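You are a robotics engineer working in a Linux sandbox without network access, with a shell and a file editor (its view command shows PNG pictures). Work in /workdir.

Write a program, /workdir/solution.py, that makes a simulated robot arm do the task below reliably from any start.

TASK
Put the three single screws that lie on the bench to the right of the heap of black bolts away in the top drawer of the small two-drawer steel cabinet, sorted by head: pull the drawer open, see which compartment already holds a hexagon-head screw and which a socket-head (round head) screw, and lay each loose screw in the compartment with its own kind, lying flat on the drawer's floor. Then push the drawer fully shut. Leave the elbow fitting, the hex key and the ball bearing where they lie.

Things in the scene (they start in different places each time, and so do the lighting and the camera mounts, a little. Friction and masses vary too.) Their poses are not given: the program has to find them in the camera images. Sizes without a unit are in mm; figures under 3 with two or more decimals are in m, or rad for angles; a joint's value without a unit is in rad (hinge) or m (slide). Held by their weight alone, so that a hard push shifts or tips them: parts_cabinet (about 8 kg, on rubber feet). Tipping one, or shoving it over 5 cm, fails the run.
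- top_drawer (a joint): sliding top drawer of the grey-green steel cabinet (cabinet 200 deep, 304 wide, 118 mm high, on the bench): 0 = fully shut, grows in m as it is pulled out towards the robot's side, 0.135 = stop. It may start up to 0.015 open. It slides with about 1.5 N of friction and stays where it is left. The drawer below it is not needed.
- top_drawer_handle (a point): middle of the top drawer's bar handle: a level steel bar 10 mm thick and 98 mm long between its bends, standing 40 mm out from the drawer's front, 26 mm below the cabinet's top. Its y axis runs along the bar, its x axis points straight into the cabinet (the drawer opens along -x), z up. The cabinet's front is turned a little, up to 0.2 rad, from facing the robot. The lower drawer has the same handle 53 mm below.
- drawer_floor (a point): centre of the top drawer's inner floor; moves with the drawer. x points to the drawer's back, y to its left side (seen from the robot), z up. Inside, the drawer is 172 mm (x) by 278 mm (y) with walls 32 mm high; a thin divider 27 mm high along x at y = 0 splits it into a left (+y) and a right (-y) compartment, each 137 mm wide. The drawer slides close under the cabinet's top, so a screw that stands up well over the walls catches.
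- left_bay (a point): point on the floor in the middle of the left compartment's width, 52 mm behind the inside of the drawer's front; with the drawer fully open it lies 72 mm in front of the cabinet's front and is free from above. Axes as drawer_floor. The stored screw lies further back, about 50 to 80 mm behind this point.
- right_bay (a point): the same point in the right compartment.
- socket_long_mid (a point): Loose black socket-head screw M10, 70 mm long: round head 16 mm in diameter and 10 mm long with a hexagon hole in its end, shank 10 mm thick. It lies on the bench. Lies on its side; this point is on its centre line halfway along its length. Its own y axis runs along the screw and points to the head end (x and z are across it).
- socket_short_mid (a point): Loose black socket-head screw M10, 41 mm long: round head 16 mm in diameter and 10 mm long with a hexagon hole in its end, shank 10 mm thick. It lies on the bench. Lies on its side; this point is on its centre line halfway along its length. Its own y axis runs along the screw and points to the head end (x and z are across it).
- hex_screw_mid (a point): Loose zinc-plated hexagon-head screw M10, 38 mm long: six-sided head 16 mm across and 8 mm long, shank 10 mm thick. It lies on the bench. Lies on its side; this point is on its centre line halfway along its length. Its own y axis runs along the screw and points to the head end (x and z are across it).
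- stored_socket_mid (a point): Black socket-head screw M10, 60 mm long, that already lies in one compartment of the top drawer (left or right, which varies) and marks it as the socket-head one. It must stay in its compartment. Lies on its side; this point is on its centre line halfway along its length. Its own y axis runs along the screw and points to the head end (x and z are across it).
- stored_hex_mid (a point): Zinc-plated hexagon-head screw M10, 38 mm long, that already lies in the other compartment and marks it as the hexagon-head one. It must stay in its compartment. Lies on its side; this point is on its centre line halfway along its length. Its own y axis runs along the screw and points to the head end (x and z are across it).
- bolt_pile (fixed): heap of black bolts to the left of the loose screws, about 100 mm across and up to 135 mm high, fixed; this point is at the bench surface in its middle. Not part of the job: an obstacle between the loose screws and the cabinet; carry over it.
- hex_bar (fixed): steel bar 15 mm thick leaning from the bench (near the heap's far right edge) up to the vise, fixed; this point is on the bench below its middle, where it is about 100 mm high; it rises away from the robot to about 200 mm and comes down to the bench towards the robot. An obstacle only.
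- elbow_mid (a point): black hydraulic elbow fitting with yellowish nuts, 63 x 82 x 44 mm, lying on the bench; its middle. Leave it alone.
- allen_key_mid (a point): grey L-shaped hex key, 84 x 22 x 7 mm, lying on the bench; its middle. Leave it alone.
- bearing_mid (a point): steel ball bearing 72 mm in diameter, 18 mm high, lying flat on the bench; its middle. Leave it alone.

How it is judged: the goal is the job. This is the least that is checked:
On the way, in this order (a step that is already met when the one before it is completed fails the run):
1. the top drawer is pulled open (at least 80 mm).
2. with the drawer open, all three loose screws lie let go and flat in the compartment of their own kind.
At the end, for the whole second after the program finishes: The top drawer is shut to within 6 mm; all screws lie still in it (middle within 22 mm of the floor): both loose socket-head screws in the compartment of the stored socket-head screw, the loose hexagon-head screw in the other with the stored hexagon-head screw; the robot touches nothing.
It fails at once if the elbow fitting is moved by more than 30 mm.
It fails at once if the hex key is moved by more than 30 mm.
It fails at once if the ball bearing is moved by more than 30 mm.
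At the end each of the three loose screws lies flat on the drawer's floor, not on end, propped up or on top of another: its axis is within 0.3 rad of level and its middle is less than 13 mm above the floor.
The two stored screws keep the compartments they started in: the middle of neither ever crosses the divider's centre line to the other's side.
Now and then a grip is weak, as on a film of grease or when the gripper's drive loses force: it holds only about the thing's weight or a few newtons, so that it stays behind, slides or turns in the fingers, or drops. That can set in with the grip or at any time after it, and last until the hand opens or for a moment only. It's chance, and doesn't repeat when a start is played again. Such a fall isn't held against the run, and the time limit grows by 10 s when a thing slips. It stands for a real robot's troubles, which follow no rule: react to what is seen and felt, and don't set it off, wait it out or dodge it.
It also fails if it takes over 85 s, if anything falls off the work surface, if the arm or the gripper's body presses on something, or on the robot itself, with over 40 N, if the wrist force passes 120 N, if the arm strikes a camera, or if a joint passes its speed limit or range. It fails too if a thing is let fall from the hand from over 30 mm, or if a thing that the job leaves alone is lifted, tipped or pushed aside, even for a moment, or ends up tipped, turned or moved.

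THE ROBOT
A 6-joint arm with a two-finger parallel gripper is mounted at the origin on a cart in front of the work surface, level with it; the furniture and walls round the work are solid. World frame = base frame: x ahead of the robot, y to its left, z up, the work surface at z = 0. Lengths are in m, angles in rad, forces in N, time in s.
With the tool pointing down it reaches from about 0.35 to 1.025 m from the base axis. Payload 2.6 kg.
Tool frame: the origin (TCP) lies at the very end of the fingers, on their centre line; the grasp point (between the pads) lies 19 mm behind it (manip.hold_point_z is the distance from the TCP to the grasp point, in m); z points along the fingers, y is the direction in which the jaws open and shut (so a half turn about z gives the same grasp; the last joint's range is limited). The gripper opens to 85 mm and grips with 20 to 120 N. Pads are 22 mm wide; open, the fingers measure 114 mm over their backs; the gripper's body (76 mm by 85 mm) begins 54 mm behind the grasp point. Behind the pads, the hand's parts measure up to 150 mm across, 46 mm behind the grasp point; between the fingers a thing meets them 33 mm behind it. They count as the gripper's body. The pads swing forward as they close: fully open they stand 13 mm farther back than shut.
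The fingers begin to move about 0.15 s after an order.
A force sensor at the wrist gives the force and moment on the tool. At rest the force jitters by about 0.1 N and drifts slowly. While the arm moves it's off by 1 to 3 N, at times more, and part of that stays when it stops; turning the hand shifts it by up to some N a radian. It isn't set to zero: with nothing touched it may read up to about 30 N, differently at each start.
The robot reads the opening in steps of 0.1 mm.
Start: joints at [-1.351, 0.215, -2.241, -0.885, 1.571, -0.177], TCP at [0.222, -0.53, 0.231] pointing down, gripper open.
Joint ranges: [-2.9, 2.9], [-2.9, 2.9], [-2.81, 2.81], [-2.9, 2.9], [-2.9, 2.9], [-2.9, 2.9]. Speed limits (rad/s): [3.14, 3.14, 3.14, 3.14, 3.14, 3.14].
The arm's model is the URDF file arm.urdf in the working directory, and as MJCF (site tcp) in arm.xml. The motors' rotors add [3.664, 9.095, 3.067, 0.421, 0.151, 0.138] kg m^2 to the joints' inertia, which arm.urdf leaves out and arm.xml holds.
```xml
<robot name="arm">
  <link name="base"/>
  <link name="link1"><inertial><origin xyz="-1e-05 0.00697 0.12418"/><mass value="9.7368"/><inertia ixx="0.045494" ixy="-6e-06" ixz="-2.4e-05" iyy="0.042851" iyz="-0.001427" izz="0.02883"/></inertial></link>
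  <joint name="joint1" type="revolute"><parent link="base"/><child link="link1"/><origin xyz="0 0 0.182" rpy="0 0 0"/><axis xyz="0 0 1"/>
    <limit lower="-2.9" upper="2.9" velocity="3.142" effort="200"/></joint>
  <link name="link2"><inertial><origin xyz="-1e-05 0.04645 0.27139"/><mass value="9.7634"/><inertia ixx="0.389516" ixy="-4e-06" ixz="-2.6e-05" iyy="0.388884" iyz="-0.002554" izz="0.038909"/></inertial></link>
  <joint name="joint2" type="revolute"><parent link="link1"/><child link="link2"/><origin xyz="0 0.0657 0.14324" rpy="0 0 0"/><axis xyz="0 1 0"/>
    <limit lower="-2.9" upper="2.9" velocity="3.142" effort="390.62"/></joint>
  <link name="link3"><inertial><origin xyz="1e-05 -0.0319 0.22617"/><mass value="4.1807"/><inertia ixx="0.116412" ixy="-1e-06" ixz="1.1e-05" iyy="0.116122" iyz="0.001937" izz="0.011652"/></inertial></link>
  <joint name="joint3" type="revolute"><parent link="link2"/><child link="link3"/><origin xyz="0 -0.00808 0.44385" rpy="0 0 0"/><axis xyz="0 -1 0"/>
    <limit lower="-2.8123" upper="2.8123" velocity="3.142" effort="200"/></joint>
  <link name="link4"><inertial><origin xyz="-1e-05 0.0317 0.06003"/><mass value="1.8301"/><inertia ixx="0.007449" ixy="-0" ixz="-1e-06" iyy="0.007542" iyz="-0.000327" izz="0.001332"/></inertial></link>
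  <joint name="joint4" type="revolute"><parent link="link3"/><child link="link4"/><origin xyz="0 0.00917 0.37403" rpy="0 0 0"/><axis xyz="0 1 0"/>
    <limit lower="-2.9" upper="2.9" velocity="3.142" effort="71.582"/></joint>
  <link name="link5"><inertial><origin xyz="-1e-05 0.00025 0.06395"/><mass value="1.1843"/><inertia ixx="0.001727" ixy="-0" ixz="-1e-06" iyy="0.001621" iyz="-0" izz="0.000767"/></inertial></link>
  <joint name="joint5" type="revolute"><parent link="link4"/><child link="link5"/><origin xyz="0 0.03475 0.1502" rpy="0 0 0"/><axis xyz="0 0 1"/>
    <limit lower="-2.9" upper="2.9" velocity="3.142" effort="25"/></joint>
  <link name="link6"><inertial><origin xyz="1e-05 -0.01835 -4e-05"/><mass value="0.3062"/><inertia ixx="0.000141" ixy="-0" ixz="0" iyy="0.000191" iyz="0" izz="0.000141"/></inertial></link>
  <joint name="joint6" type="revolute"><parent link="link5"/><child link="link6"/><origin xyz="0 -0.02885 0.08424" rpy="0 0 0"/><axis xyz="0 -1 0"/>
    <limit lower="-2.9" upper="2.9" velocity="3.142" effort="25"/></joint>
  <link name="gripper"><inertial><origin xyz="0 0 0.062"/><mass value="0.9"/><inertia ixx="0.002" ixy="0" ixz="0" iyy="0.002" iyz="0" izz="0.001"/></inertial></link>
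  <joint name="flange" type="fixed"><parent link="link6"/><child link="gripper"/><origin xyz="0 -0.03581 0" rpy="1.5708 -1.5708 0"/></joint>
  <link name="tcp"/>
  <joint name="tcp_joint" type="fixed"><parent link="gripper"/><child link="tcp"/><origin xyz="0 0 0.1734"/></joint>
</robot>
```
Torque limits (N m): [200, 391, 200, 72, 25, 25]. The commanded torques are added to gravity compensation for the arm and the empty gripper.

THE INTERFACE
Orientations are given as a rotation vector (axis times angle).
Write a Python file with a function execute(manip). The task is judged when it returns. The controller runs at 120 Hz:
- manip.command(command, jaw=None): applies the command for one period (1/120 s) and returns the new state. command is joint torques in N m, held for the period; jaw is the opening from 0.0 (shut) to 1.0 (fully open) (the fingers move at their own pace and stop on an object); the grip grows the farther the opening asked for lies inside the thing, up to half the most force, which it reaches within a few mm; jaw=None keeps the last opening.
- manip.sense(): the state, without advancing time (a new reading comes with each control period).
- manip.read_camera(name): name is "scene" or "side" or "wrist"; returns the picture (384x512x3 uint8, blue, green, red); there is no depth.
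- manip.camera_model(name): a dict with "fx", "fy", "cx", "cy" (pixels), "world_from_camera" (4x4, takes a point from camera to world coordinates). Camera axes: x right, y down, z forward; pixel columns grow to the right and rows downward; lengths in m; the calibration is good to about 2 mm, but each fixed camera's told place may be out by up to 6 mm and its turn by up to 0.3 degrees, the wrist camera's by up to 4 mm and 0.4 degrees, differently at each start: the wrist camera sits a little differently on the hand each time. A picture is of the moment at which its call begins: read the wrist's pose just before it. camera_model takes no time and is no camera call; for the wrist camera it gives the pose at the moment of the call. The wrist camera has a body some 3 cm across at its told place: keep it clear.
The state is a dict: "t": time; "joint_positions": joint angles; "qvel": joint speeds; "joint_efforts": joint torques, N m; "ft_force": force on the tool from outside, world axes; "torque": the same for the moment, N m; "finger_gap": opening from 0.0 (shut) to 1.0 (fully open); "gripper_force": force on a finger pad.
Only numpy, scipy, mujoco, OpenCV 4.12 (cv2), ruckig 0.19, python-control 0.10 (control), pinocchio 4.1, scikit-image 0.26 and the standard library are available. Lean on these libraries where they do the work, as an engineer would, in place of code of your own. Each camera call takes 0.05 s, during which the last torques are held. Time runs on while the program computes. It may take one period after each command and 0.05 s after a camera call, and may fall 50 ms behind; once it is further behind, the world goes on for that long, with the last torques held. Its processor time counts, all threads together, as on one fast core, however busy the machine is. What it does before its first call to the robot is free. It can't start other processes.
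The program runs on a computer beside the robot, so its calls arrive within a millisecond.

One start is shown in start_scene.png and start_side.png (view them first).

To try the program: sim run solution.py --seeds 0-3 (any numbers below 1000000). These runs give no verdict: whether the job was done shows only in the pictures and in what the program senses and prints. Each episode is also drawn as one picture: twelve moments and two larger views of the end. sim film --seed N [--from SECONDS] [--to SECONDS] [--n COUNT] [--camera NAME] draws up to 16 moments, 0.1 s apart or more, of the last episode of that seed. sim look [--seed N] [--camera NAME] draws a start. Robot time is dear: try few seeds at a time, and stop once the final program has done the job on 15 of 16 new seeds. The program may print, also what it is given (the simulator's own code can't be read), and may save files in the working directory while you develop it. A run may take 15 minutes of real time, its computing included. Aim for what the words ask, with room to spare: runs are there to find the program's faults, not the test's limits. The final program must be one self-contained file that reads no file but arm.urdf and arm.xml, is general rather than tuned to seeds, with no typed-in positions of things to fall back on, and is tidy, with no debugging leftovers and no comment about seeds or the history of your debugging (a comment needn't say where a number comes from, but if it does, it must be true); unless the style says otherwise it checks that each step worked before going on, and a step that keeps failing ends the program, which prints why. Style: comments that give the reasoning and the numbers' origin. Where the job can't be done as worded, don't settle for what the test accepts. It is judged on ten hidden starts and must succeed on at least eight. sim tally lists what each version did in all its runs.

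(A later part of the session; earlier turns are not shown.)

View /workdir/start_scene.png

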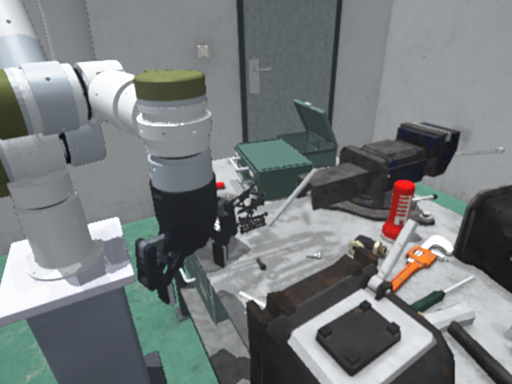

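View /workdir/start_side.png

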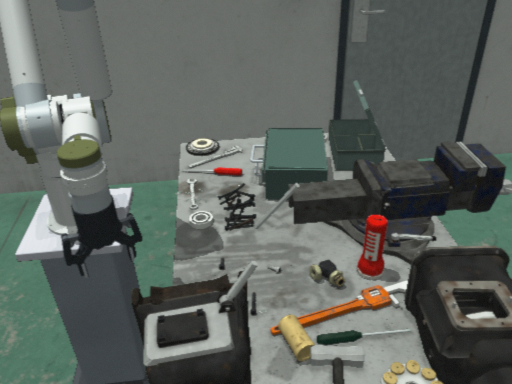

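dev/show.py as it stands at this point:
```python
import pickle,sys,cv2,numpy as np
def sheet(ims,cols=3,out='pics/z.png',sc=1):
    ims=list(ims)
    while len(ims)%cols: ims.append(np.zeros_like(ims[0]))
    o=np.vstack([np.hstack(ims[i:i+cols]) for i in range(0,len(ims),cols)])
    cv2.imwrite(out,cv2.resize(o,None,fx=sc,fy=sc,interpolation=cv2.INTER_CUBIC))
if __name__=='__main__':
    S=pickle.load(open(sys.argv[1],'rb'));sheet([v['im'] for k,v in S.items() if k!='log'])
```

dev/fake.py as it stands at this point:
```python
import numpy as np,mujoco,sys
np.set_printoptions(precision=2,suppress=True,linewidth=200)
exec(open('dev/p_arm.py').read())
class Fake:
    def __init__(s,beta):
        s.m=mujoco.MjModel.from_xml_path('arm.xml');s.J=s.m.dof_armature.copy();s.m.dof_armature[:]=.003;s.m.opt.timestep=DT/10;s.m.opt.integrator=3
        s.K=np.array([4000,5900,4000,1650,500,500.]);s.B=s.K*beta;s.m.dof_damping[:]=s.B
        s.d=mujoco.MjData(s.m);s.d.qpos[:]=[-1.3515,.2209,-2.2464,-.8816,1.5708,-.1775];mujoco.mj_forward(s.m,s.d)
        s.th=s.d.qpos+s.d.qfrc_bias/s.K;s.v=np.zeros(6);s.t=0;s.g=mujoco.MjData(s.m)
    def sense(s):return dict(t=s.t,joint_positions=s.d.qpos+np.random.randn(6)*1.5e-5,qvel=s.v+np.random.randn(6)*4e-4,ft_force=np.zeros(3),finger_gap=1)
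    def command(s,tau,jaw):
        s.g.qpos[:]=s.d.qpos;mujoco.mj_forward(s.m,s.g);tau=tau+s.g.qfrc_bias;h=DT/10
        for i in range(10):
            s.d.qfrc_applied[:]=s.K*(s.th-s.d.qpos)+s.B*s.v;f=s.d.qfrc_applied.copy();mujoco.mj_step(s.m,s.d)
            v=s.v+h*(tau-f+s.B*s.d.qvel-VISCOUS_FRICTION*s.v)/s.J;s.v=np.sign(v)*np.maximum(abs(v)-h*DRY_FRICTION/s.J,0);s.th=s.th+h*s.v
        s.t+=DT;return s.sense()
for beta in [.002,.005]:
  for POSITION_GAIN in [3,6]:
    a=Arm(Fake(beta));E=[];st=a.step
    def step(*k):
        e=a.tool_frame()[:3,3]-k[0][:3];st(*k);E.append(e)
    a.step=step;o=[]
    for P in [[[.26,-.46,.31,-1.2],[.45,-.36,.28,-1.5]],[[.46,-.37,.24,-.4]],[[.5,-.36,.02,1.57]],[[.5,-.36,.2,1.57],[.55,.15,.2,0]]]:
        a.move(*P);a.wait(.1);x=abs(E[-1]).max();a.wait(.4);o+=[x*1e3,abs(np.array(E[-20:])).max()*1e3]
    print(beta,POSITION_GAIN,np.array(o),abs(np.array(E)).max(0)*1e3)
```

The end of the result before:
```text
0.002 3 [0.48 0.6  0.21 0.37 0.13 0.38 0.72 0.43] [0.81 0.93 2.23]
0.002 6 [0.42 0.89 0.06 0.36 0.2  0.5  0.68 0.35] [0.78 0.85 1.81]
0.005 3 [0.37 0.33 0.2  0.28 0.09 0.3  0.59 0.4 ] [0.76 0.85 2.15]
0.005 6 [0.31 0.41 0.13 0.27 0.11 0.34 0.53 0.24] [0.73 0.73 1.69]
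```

```bash
cd /workdir; cat dev/p_arm.py dev/p_cam.py dev/s2.py > probe.py; sim run probe.py --seeds 8-9
cat > dev/t_cal.py <<'E'
import pickle,sys,time,glob
exec(open('dev/p_arm.py').read());exec(open('dev/p_cam.py').read())
sys.path.insert(0,'dev');from show import *
np.set_printoptions(precision=2,suppress=True,linewidth=200)
ims=[]
for f in sorted(glob.glob('data/b*.pkl')):
    S=pickle.load(open(f,'rb'));V={k:View(S[k]['im'],S[k]['c']) for k in 'abcdefgh'}
    for ks in ['abcdef','abc','abf','acf']:
        t=time.time();x=calibrate([V[k] for k in ks],Frame([.48,-.37]));print(f,ks,x[:3]*1e3,np.degrees(x[3:]),len(calibrate.r)//2,np.median(abs(calibrate.r))*.4,time.time()-t)
    for k in 'abcdef':
        V[k].correct(x);ims.append(V[k].plan(.007,Frame([.49,-.37],-np.pi/2),(.13,.13),.0008)[0][::-1])
sheet(ims,6)
L=S['log'];print(abs(L[:,1:7]).max(0)*1e3)
E
python dev/t_cal.py
```

View /workdir/pics/z.png

```text
seed 8: ran (12.19 s)
  peaks (forces smoothed over 0.04 s; joint_speed as a share of its limit): {'wrist_N': 2.84, 'joint_speed': 0.54}
  printed:
    a 1.36 [-1.6e-04 -3.1e-04  8.0e-05]
    b 2.56 [ 6.0e-05 -1.7e-04  2.4e-04]
    c 3.88 [-1.4e-04 -5.0e-05 -2.3e-04]
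    d 4.81 [ 0.00033 -0.00035  0.0006 ]
    e 6.29 [-2.0e-05  2.2e-04 -1.0e-05]
    f 7.78 [-0.00017 -0.0002  -0.00031]
    g 9.21 [ 1.3e-04 -3.7e-04  7.0e-05]
    h 10.69 [ 0.0004  -0.0001   0.00028]
    side 10.84 [ 4.0e-04 -9.0e-05  2.9e-04]
seed 9: ran (12.19 s)
  peaks (forces smoothed over 0.04 s; joint_speed as a share of its limit): {'wrist_N': 2.85, 'joint_speed': 0.54}
  printed:
    a 1.36 [-0.00015 -0.00029  0.00011]
    b 2.56 [ 6.0e-05 -2.0e-04  2.5e-04]
    c 3.88 [-1.4e-04 -6.0e-05 -2.1e-04]
    d 4.81 [ 0.00038 -0.00033  0.00063]
    e 6.29 [1.0e-05 2.3e-04 1.0e-05]
    f 7.78 [-0.0002  -0.00022 -0.00034]
    g 9.21 [ 1.2e-04 -3.5e-04  7.0e-05]
    h 10.69 [ 3.6e-04 -9.0e-05  2.5e-04]
    side 10.84 [ 0.0004  -0.0001   0.00027]
seed 8 drawn, picture: /workdir/pics/film_11_8.png
seed 9 drawn, picture: /workdir/pics/film_11_9.png
2 run
data/b0.pkl abcdef [-1.51  3.57 -0.58] [ 0.04  0.11 -0.14] 738 0.08471856676645073 0.08594894409179688
data/b0.pkl abc [-1.32  3.28 -0.78] [-0.    0.09 -0.11] 198 0.07170856708338391 0.02664041519165039
data/b0.pkl abf [-1.43  3.28 -0.78] [ 0.    0.11 -0.14] 267 0.0842471880223572 0.027454137802124023
data/b0.pkl acf [-1.44  3.39 -0.61] [ 0.01  0.11 -0.16] 223 0.08231766745925295 0.02639007568359375
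data/b1.pkl abcdef [-0.36  2.34 -2.43] [0.17 0.12 0.27] 724 0.08910945718831886 0.06456351280212402
data/b1.pkl abc [-0.18  2.12 -2.55] [0.14 0.09 0.29] 165 0.08164462091872493 0.02583026885986328
data/b1.pkl abf [-0.39  2.42 -2.4 ] [0.18 0.12 0.27] 230 0.08924003726987206 0.02560567855834961
data/b1.pkl acf [-0.35  2.33 -2.43] [0.17 0.12 0.27] 201 0.07412681621307704 0.025377988815307617
data/b2.pkl abcdef [1.34 0.7  0.91] [ 0.29 -0.06  0.25] 770 0.05853826790064298 0.07088947296142578
data/b2.pkl abc [1.2  0.6  0.87] [ 0.27 -0.04  0.26] 186 0.05285272615129788 0.03089451789855957
data/b2.pkl abf [1.36 0.9  0.97] [ 0.31 -0.06  0.25] 251 0.06077975258178547 0.03073430061340332
data/b2.pkl acf [1.27 0.73 1.  ] [ 0.29 -0.05  0.26] 213 0.05696475766964193 0.0270230770111084
data/b3.pkl abcdef [-1.63 -0.12  2.86] [0.18 0.17 0.17] 1132 0.0644979049043426 0.06972527503967285
data/b3.pkl abc [-1.63 -0.35  2.94] [0.15 0.17 0.18] 266 0.058973480025259484 0.02477717399597168
data/b3.pkl abf [-1.74 -0.03  2.98] [0.19 0.19 0.18] 337 0.06135670283302641 0.02518916130065918
data/b3.pkl acf [-1.76 -0.17  3.08] [0.17 0.19 0.18] 266 0.06743394814351378 0.024487018585205078
data/b4.pkl abcdef [-1.7  -0.37  1.4 ] [-0.18  0.01  0.04] 1360 0.06449561818960836 0.07175660133361816
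data/b4.pkl abc [-1.66 -0.36  1.24] [-0.18  0.01  0.01] 293 0.05568987174003892 0.027675867080688477
data/b4.pkl abf [-1.75 -0.41  1.43] [-0.19  0.02  0.04] 371 0.05504850386586768 0.027004718780517578
data/b4.pkl acf [-1.73 -0.41  1.43] [-0.19  0.02  0.04] 312 0.06279882109584689 0.027724027633666992
data/b5.pkl abcdef [ 1.37 -0.51  0.67] [ 0.12 -0.06 -0.18] 760 0.06426204009563063 0.08040165901184082
data/b5.pkl abc [ 1.46 -0.4   0.42] [ 0.13 -0.08 -0.12] 173 0.050927244606799316 0.028005599975585938
data/b5.pkl abf [ 1.39 -0.45  0.73] [ 0.13 -0.07 -0.18] 230 0.05537394084895175 0.031158447265625
data/b5.pkl acf [ 1.35 -0.59  0.74] [ 0.11 -0.06 -0.18] 179 0.0620916310639652 0.03041839599609375
[ 1.16  3.16  4.84 11.18  0.58  1.58]
```

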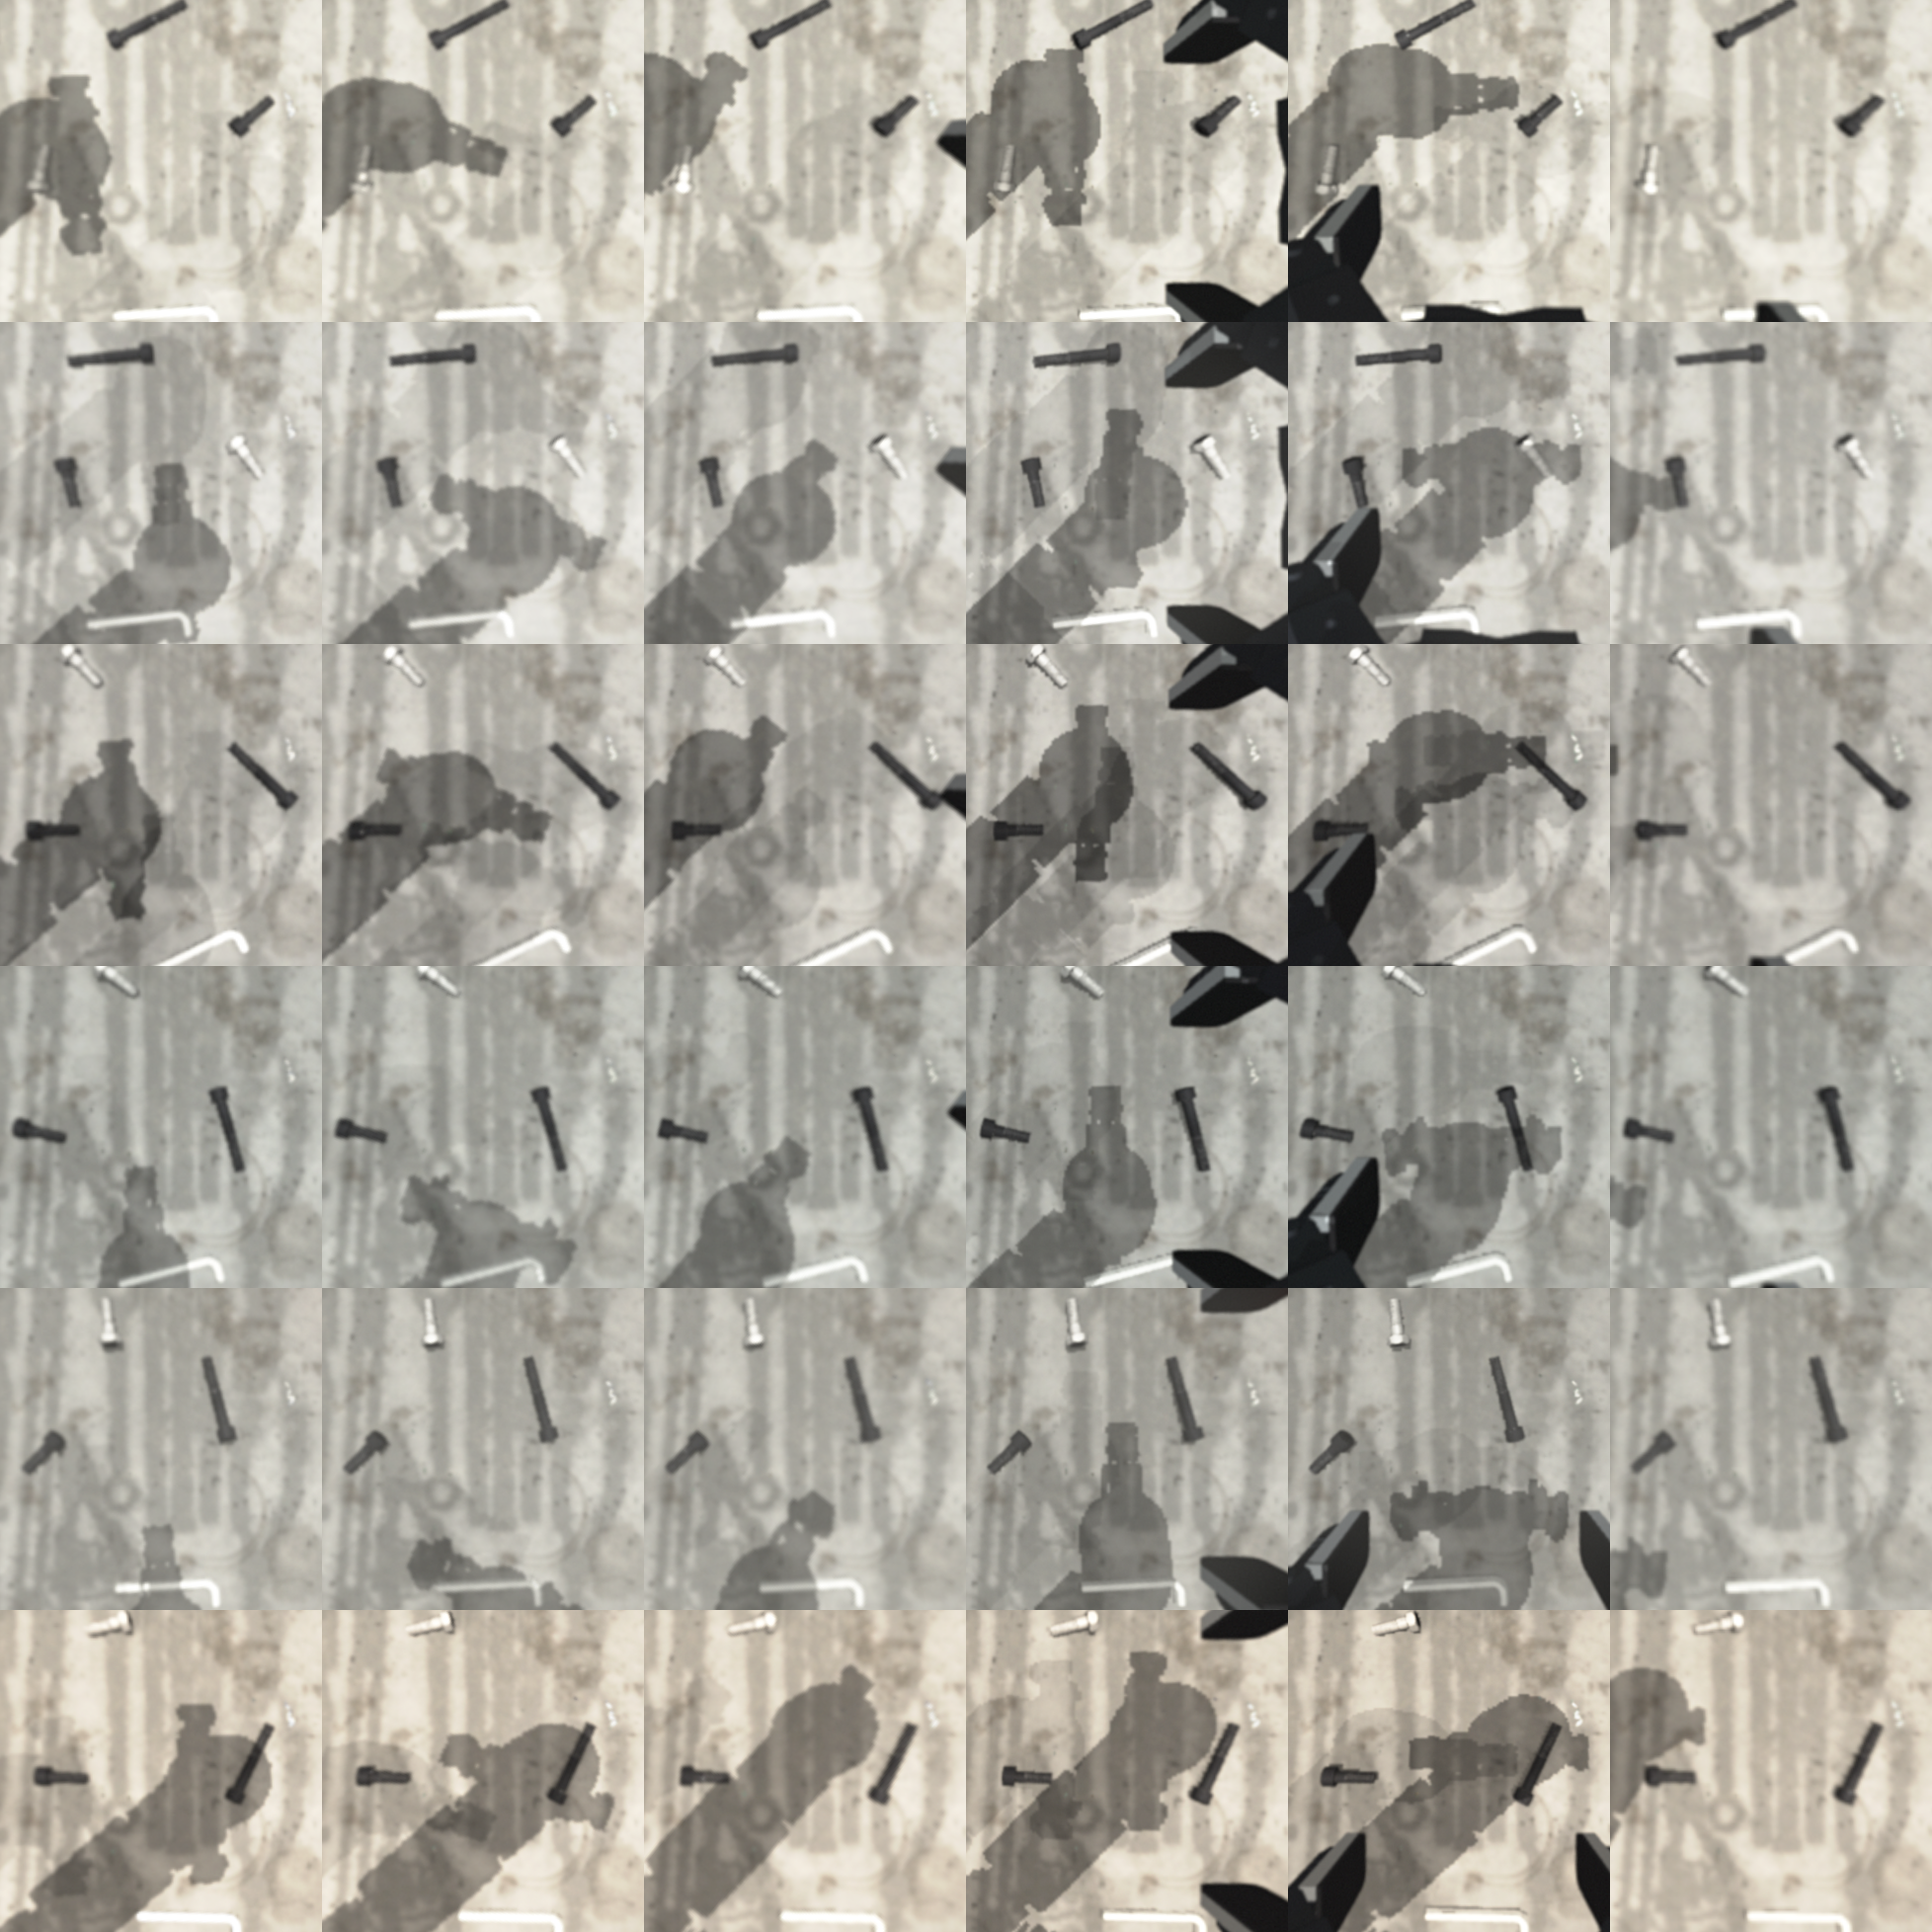

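```bash
cd /workdir; cat > dev/p_cab.py <<'E'
# ---------------------------------------------------------------- finding the cabinet

CABINET_TOP, CABINET_WIDTH = 0.118, 0.304


def find_drawer_front(view):
    """From a view straight down on the cabinet's front: the Frame at the middle of the top
    drawer's face, x pointing into the cabinet."""
    plan, valid, to_world = view.plan(CABINET_TOP, Frame(view.pose[:2, 3]), (0.2, 0.3), 0.001)
    plan = cv2.GaussianBlur(plan.astype(np.float32), (0, 0), 1.0)
    # The paint has 15 to 25 % more green than red, in sun or shade; the bench has under 3 %.
    green = np.clip((plan[..., 1] - plan[..., 2]) / (plan[..., 1] + 10), 0.03, 0.13)
    green = cv2.morphologyEx(green, cv2.MORPH_CLOSE, np.ones((17, 17)))  # shut the drawer's gap
    slope = np.dstack([cv2.Sobel(green, cv2.CV_32F, 1, 0), cv2.Sobel(green, cv2.CV_32F, 0, 1)]) / 0.8
    rows, cols = np.nonzero((np.hypot(slope[..., 0], slope[..., 1]) > 0.08)
                            & (cv2.erode(valid, np.ones((5, 5))) > 0))
    points, slope = transform(to_world, np.c_[cols, rows]), slope[rows, cols]

    def profile(direction, sense):
        """Length of edge, in mm, that turns green along sense * direction, per mm along direction."""
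        place = np.round(points @ direction * 1000).astype(int) + 1000
        votes = np.bincount(place, np.maximum(sense * slope @ direction, 0), 2500)
        return np.convolve(votes, [0.5, 1, 1, 1, 0.5], "same")

    angle = max(np.arange(-0.3, 0.3, 0.004), key=lambda a: profile(heading(a), 1).max())
    front, across = profile(heading(angle), 1), heading(angle + np.pi / 2)
    width = round(CABINET_WIDTH * 1000)
    sides = profile(across, 1)[:-width] + profile(across, -1)[width:]
    print(front.max(),sides.max(),profile(across, 1).max(),profile(across, -1).argmax()-profile(across, 1).argmax())
    if front.max() < 150 or sides.max() < 40:
        return None
    origin = (front.argmax() - 1000) * heading(angle) + (sides.argmax() + width / 2 - 1000) * across
    return Frame(origin / 1000, angle)


E
cat > dev/t_cab.py <<'E'
import pickle,sys,time,glob
for p in ['arm','cam','cab']:exec(open('dev/p_%s.py'%p).read())
sys.path.insert(0,'dev');from show import *
np.set_printoptions(precision=4,suppress=True,linewidth=200)
ims=[]
for f in sorted(glob.glob('data/b*.pkl')):
    S=pickle.load(open(f,'rb'));V={k:View(S[k]['im'],S[k]['c']) for k in 'abcdefgh'}
    x=calibrate([V[k] for k in 'abf'],Frame([.48,-.37]))
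    for v in V.values():v.correct(x)
    t=time.time();F=find_drawer_front(V['g']);print(F.origin,F.angle,V['g'].pose[:3,3],time.time()-t)
    for k,z in [('g',.118),('g',.092),('h',.092)]:
        p=V[k].plan(z,F,(.1,.18),.0005)[0];p[::4,200]=(0,0,255);p[::4,120]=(0,0,255);p[360,::4]=(0,0,255);ims.append(np.ascontiguousarray(p.transpose(1,0,2)[::-1]))
sheet(ims,3,sc=.8)
E
python dev/t_cab.py
```

View /workdir/pics/z.png

```text
285.4921759109871 82.69628745959847 82.69628745959847 86
[0.6357 0.2204] -0.0839999999999998 [0.647  0.1401 0.3832] 0.015169382095336914
267.7688358209289 115.80671313033542 90.61514401733763 301
[0.634  0.1992] -0.16399999999999987 [0.6484 0.139  0.3843] 0.013777971267700195
268.88904455411256 93.70473679700824 93.70473679700824 177
[0.6286 0.2316] -0.10799999999999982 [0.6487 0.1371 0.3803] 0.013205528259277344
269.20228651410537 145.62800723720167 83.76444482629893 302
[0.6147 0.1703] -0.05199999999999977 [0.6487 0.1402 0.3783] 0.013791322708129883
255.5722828094168 211.79900580778218 114.0243147265574 302
[0.6289 0.1466] 0.10800000000000037 [0.6592 0.1506 0.4412] 0.013550758361816406
243.7661174937398 119.54684279495602 119.13410732161313 300
[0.612  0.2173] 0.11600000000000038 [0.6595 0.1474 0.4419] 0.012341976165771484
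```

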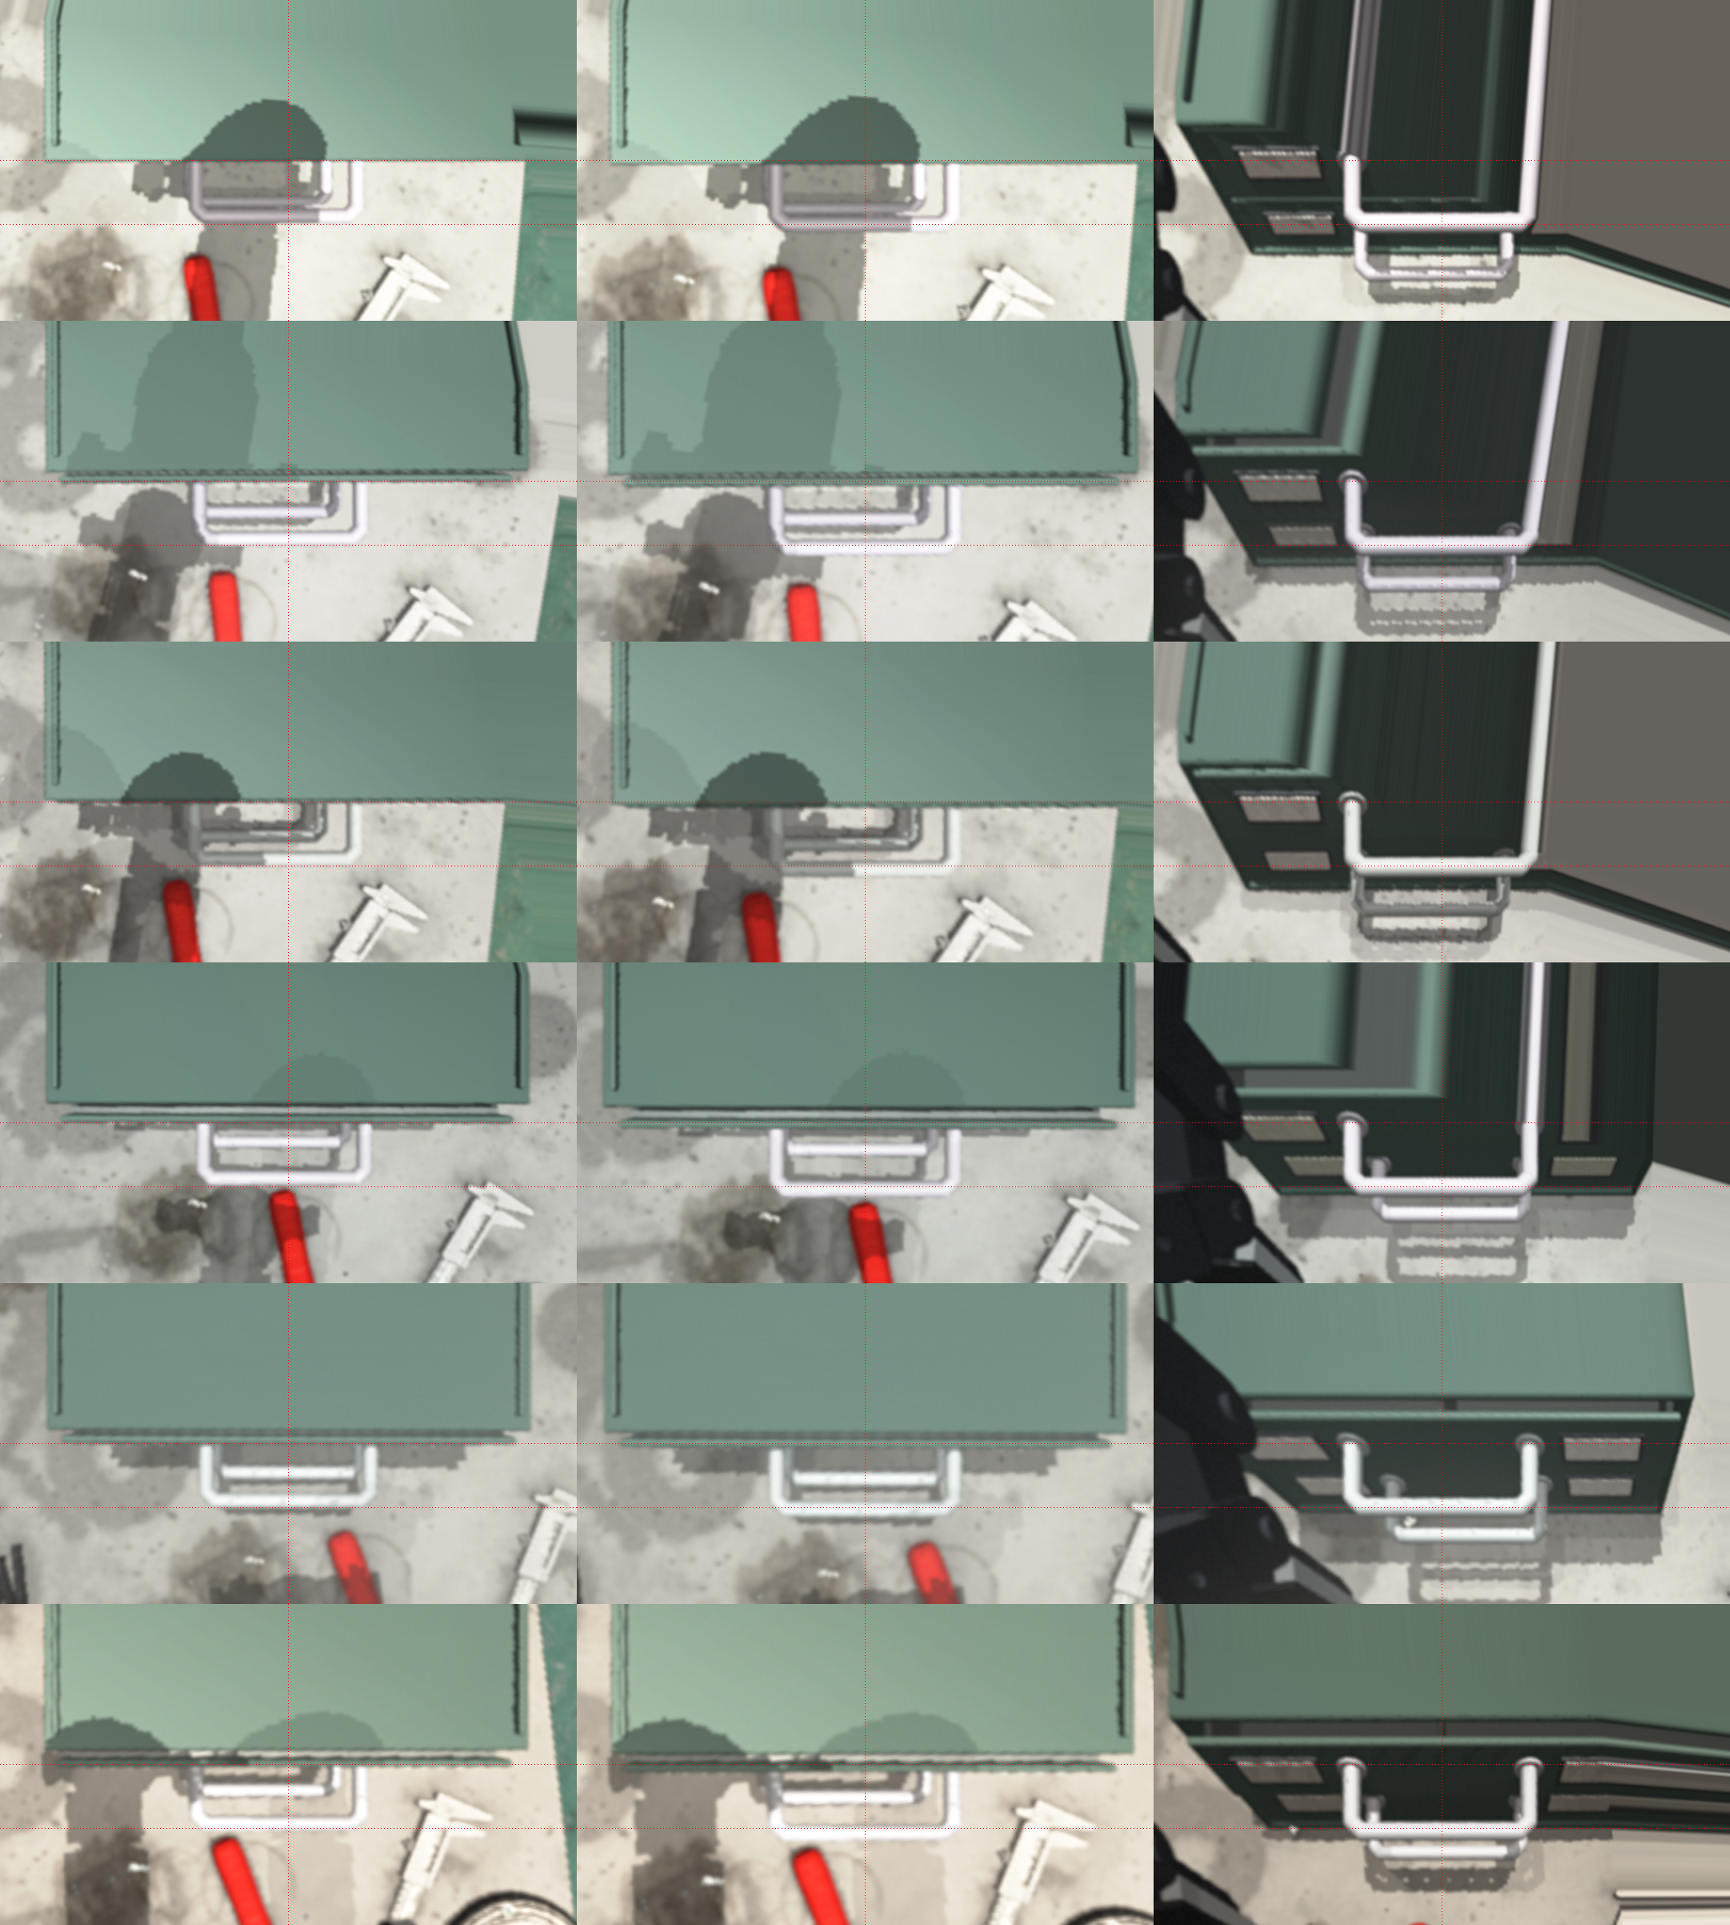

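```bash
cd /workdir; sed -i '/print(front.max/d' dev/p_cab.py; cat > dev/s3.py <<'E'
import pickle,os
def execute(m):
    a=Arm(m);S={};log=[];st=a.step
    def step(*k):
        q=a.state['joint_positions'];st(*k);log.append(np.r_[a.state['t'],a.tool_frame()[:3,3],a.state['ft_force'],a.gap,a.state['gripper_force']])
    a.step=step;V={};x=np.zeros(6)
    def snap(k,n='wrist'):
        a.wait(.1);c=m.camera_model(n);S[k]=dict(c=c,im=m.read_camera(n),T=a.tool_frame());print(k,a.state['t'].__round__(2));V[k]=View(S[k]['im'],c);V[k].correct(x)
    a.move([.26,-.46,.31,-1.2],[.48,-.38,.28,-1.5]);snap('a')
    a.move([.50,-.33,.26,-.4]);snap('b')
    a.move([.53,-.2,.32,0]);snap('f')
    x=calibrate(list(V.values()),Frame([.5,-.37]));S['x']=x
    a.move([.61,.19,.32,0]);snap('g');F=find_drawer_front(V['g']);S['F']=(F.origin,F.angle);print(S['F'])
    a.set_gap(.03);h=F.to_world([-.041,0]);yaw=F.angle+np.pi/2;u=np.r_[heading(F.angle),0]
    a.move([*h,.13,yaw]);print('down',a.feel([*h,.081,yaw],np.array([0,0,1]),8,.08),a.state['t'])
    a.set_gap(.006);a.await_fingers();print(a.gap,a.state['gripper_force']);snap('h')
    a.move([*F.to_world([-.041-.112,0]),.081,yaw],speed=.1,accel=.3)
    print(a.feel([*F.to_world([-.041-.14,0]),.081,yaw],u,6,.02),F.to_local(a.tool_frame()[:2,3]),a.state['t'])
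    O=Frame(a.tool_frame()[:2,3]+.041*u[:2],F.angle);S['O']=(O.origin,O.angle)
    a.move(a.shifted(u[:2]*.001));a.set_gap(.03);a.await_fingers()
    a.move(a.shifted(z=.15),[*O.to_world([0.02,0]),.17,F.angle]);snap('i')
    a.move([*O.to_world([0.05,0]),.2,F.angle]);snap('j');a.set_gap(.01)
    a.move([*O.to_world([0.06,.07]),.14,F.angle]);snap('k');a.await_fingers()
    print('floor',a.feel(a.shifted(z=.055),np.array([0,0,1]),4,.03),a.tool_frame()[:3,3]);snap('l');snap('side','side')
    a.move(a.shifted(z=.25),[.5,-.2,.25,0],[.38,-.3,.2,0],[.38,-.3,.02,0])
    print('bench',a.feel(a.shifted(z=-.005),np.array([0,0,1]),4,.02),a.tool_frame()[:3,3]);a.move(a.shifted(z=.05))
    S['log']=np.array(log)
    pickle.dump(S,open('data/c%d.pkl'%len([f for f in os.listdir('data') if f[0]=='c']),'wb'))
E
cat dev/p_arm.py dev/p_cam.py dev/p_cab.py dev/s3.py > probe.py; sim run probe.py --seeds 10-11
python -c "
import pickle,sys,numpy as np
sys.path.insert(0,'dev');from show import *
np.set_printoptions(precision=4,suppress=True,linewidth=200)
A=[pickle.load(open('data/c%d.pkl'%i,'rb')) for i in range(2)]
sheet([A[0][k]['im'] for k in ['a','b','f','h','i','j','k','l','side']]+[A[1][k]['im'] for k in 'ijk'])
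L=A[0]['log']
for r in L[(L[:,0]>7)&(L[:,0]<13)][::12]:print(r)
"
```

View /workdir/pics/z.png

```text
seed 10: ran (23.32 s)
  peaks (forces smoothed over 0.04 s; joint_speed as a share of its limit): {'wrist_N': 9.38, 'joint_speed': 0.59}
  printed:
    a 1.42
    b 2.62
    f 3.52
    g 5.03
    (array([0.63632107, 0.165398  ]), np.float64(-0.14399999999999985))
    down False 7.275
    0.007488758782201406 58.74538779258728
    h 7.77
    True [-0.16976128 -0.00031046] 10.4083
    i 12.71
    j 13.32
    k 14.07
    floor True [0.57802597 0.24416839 0.06686156]
    l 17.06
    side 17.21
    bench True [ 3.80051998e-01 -3.00145950e-01  3.15374949e-04]
seed 11: ran (23.58 s)
  peaks (forces smoothed over 0.04 s; joint_speed as a share of its limit): {'wrist_N': 11.34, 'joint_speed': 0.59}
  printed:
    a 1.42
    b 2.62
    f 3.52
    g 5.03
    (array([0.61630857, 0.19905211]), np.float64(-0.1919999999999999))
    down False 7.25
    0.007488758782201406 58.86337459087372
    h 7.74
    True [-0.17376746 -0.0003324 ] 10.5833
    i 12.88
    j 13.49
    k 14.23
    floor True [0.55787861 0.28130908 0.06685452]
    l 17.23
    side 17.38
    bench True [ 3.80001792e-01 -3.00180703e-01  2.95676654e-04]
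seed 10 drawn, picture: /workdir/pics/film_13_10.png
seed 11 drawn, picture: /workdir/pics/film_13_11.png
2 run
[7.0083 0.5959 0.1714 0.0902 2.6053 9.2682 5.083  0.03   0.    ]
[7.1083 0.5957 0.1712 0.0831 2.3268 9.081  3.9917 0.03   0.    ]
[7.2083 0.5959 0.1713 0.0812 2.6776 8.7563 4.8268 0.03   0.    ]
[7.3083 0.5961 0.1714 0.0814 2.7651 9.0629 5.2905 0.03   0.    ]
[7.4083 0.596  0.1714 0.0813 2.3488 8.9056 5.3367 0.03   0.    ]
[7.5083 0.596  0.1713 0.0813 2.4343 8.9988 5.4736 0.0192 0.    ]
[ 7.6083  0.596   0.1713  0.0813  1.4364  8.7249  5.4406  0.0075 58.5013]
[ 7.7083  0.596   0.1713  0.0813  1.0722  8.729   7.3862  0.0075 58.7332]
[ 7.8583  0.5959  0.1713  0.0813  3.9134  9.1969  6.9197  0.0075 58.661 ]
[ 7.9583  0.5949  0.1714  0.0812  4.3549 10.3657  9.2948  0.0075 58.9275]
[ 8.0583  0.5915  0.1719  0.0812  5.0284 11.5051  8.991   0.0075 58.9222]
[ 8.1583  0.5846  0.1729  0.0812  5.0446 11.7485  9.4398  0.0075 58.9471]
[ 8.2583  0.5753  0.1742  0.0812  4.433  10.3969 10.3075  0.0075 58.9951]
[ 8.3583  0.5654  0.1756  0.0812  4.2131 10.0742 10.2318  0.0075 58.9989]
[ 8.4583  0.5555  0.177   0.0812  4.7893  9.1614  9.6794  0.0075 59.0025]
[ 8.5583  0.5456  0.1784  0.0812  4.224   8.8658  9.6749  0.0075 58.9932]
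[ 8.6583  0.5357  0.1798  0.0811  4.1558  8.3272 10.2744  0.0075 58.9875]
[ 8.7583  0.5258  0.1812  0.0811  4.0167  8.0068  9.2563  0.0075 58.9814]
[ 8.8583  0.5159  0.1827  0.0811  4.2372  7.91    9.202   0.0075 58.9667]
[ 8.9583  0.506   0.184   0.0811  3.7319  7.566   9.2969  0.0075 58.9497]
[ 9.0583  0.4967  0.1854  0.0811  3.709   7.048   9.4246  0.0075 58.9813]
[ 9.1583  0.4899  0.1863  0.0811  3.5412  7.1134 10.0076  0.0075 58.9852]
[ 9.2583  0.4862  0.1869  0.081   3.0338  6.3657 10.3599  0.0075 58.9916]
[ 9.3583  0.4852  0.187   0.081   3.496   7.0278 10.6217  0.0075 59.0835]
[ 9.4583  0.4852  0.187   0.081   3.2567  7.178  10.5929  0.0075 59.1027]
[ 9.5583  0.4848  0.187   0.081   4.9207  7.3241  9.5607  0.0075 59.0173]
[ 9.6583  0.4824  0.1874  0.081   3.4646  6.2112 10.6849  0.0075 59.0967]
[ 9.7583  0.4806  0.1877  0.081   3.4356  5.9943 10.3254  0.0075 59.0321]
[ 9.8583  0.4786  0.188   0.081   3.3961  5.8004 10.4811  0.0075 59.0536]
[ 9.9583  0.4766  0.1883  0.081   3.4024  5.444  10.7517  0.0075 59.0636]
[10.0583  0.4747  0.1885  0.081   3.4311  4.804  10.646   0.0075 59.0727]
[10.1583  0.4727  0.1888  0.081   3.4311  4.7465 10.6573  0.0075 59.0663]
[10.2583  0.4707  0.1891  0.081   3.47    4.1454 10.6769  0.0075 59.0733]
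[10.3583  0.4687  0.1894  0.081   3.4873  4.2073 10.0691  0.0075 59.0665]
[10.4583  0.4683  0.1895  0.0811  6.0912  3.6297  7.7465  0.0075 58.9995]
[10.5583  0.4684  0.1895  0.0809  0.7552  3.0103 12.5146  0.0075 59.5123]
[10.6583  0.4684  0.1895  0.0809  0.7809  3.0877 12.5141  0.0075 59.483 ]
[10.7583  0.4681  0.1905  0.0806  2.4889  9.5649  5.3805  0.0134  0.    ]
[10.8583  0.4683  0.1903  0.0806  2.8606  8.6903  5.0733  0.0282  0.    ]
[10.9583  0.4681  0.1905  0.0806  2.3925  9.2976  4.7668  0.03    0.    ]
[11.0583  0.468   0.1901  0.083   2.3633  9.0547  3.3652  0.03    0.    ]
[11.1583  0.4683  0.1901  0.0973  2.3342  8.6098  3.9081  0.03    0.    ]
[11.2583  0.469   0.1904  0.1206  2.7028  8.9818  4.9455  0.03    0.    ]
[11.3583  0.47    0.1897  0.141   1.2694  8.1307  7.0024  0.03    0.    ]
[11.4583  0.4751  0.1888  0.1496  2.6561  9.4042  5.6886  0.03    0.    ]
[11.5583  0.4794  0.188   0.1511  2.1384  9.2785  4.8517  0.03    0.    ]
[11.6583  0.4848  0.1874  0.1535  2.4623  9.2154  4.7711  0.03    0.    ]
[11.7583  0.4899  0.1866  0.1552  1.9104  8.9114  5.127   0.03    0.    ]
[11.8583  0.4949  0.1859  0.157   1.8549  8.9058  5.5511  0.03    0.    ]
[11.9583  0.5     0.1852  0.1589  2.758   8.6103  4.9511  0.03    0.    ]
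[12.0583  0.5051  0.1845  0.1608  1.9568  9.1368  4.7913  0.03    0.    ]
[12.1583  0.5101  0.1837  0.1627  3.031   8.5882  5.4025  0.03    0.    ]
[12.2583  0.5152  0.1829  0.1648  2.4209  8.7777  5.3979  0.03    0.    ]
[12.3583  0.5202  0.1822  0.1665  2.5724  8.9705  4.8547  0.03    0.    ]
[12.4583  0.5252  0.1815  0.1683  1.2084  8.9457  5.4264  0.03    0.    ]
[12.5583  0.5288  0.1808  0.17    2.3787  8.778   5.4167  0.03    0.    ]
[12.6583  0.5283  0.1808  0.1696  1.7127  9.0877  4.5789  0.03    0.    ]
[12.8083  0.5285  0.1808  0.1698  1.5003  9.0937  4.6972  0.03    0.    ]
[12.9083  0.5344  0.1798  0.1758  1.8207  8.9264  4.2534  0.03    0.    ]
```

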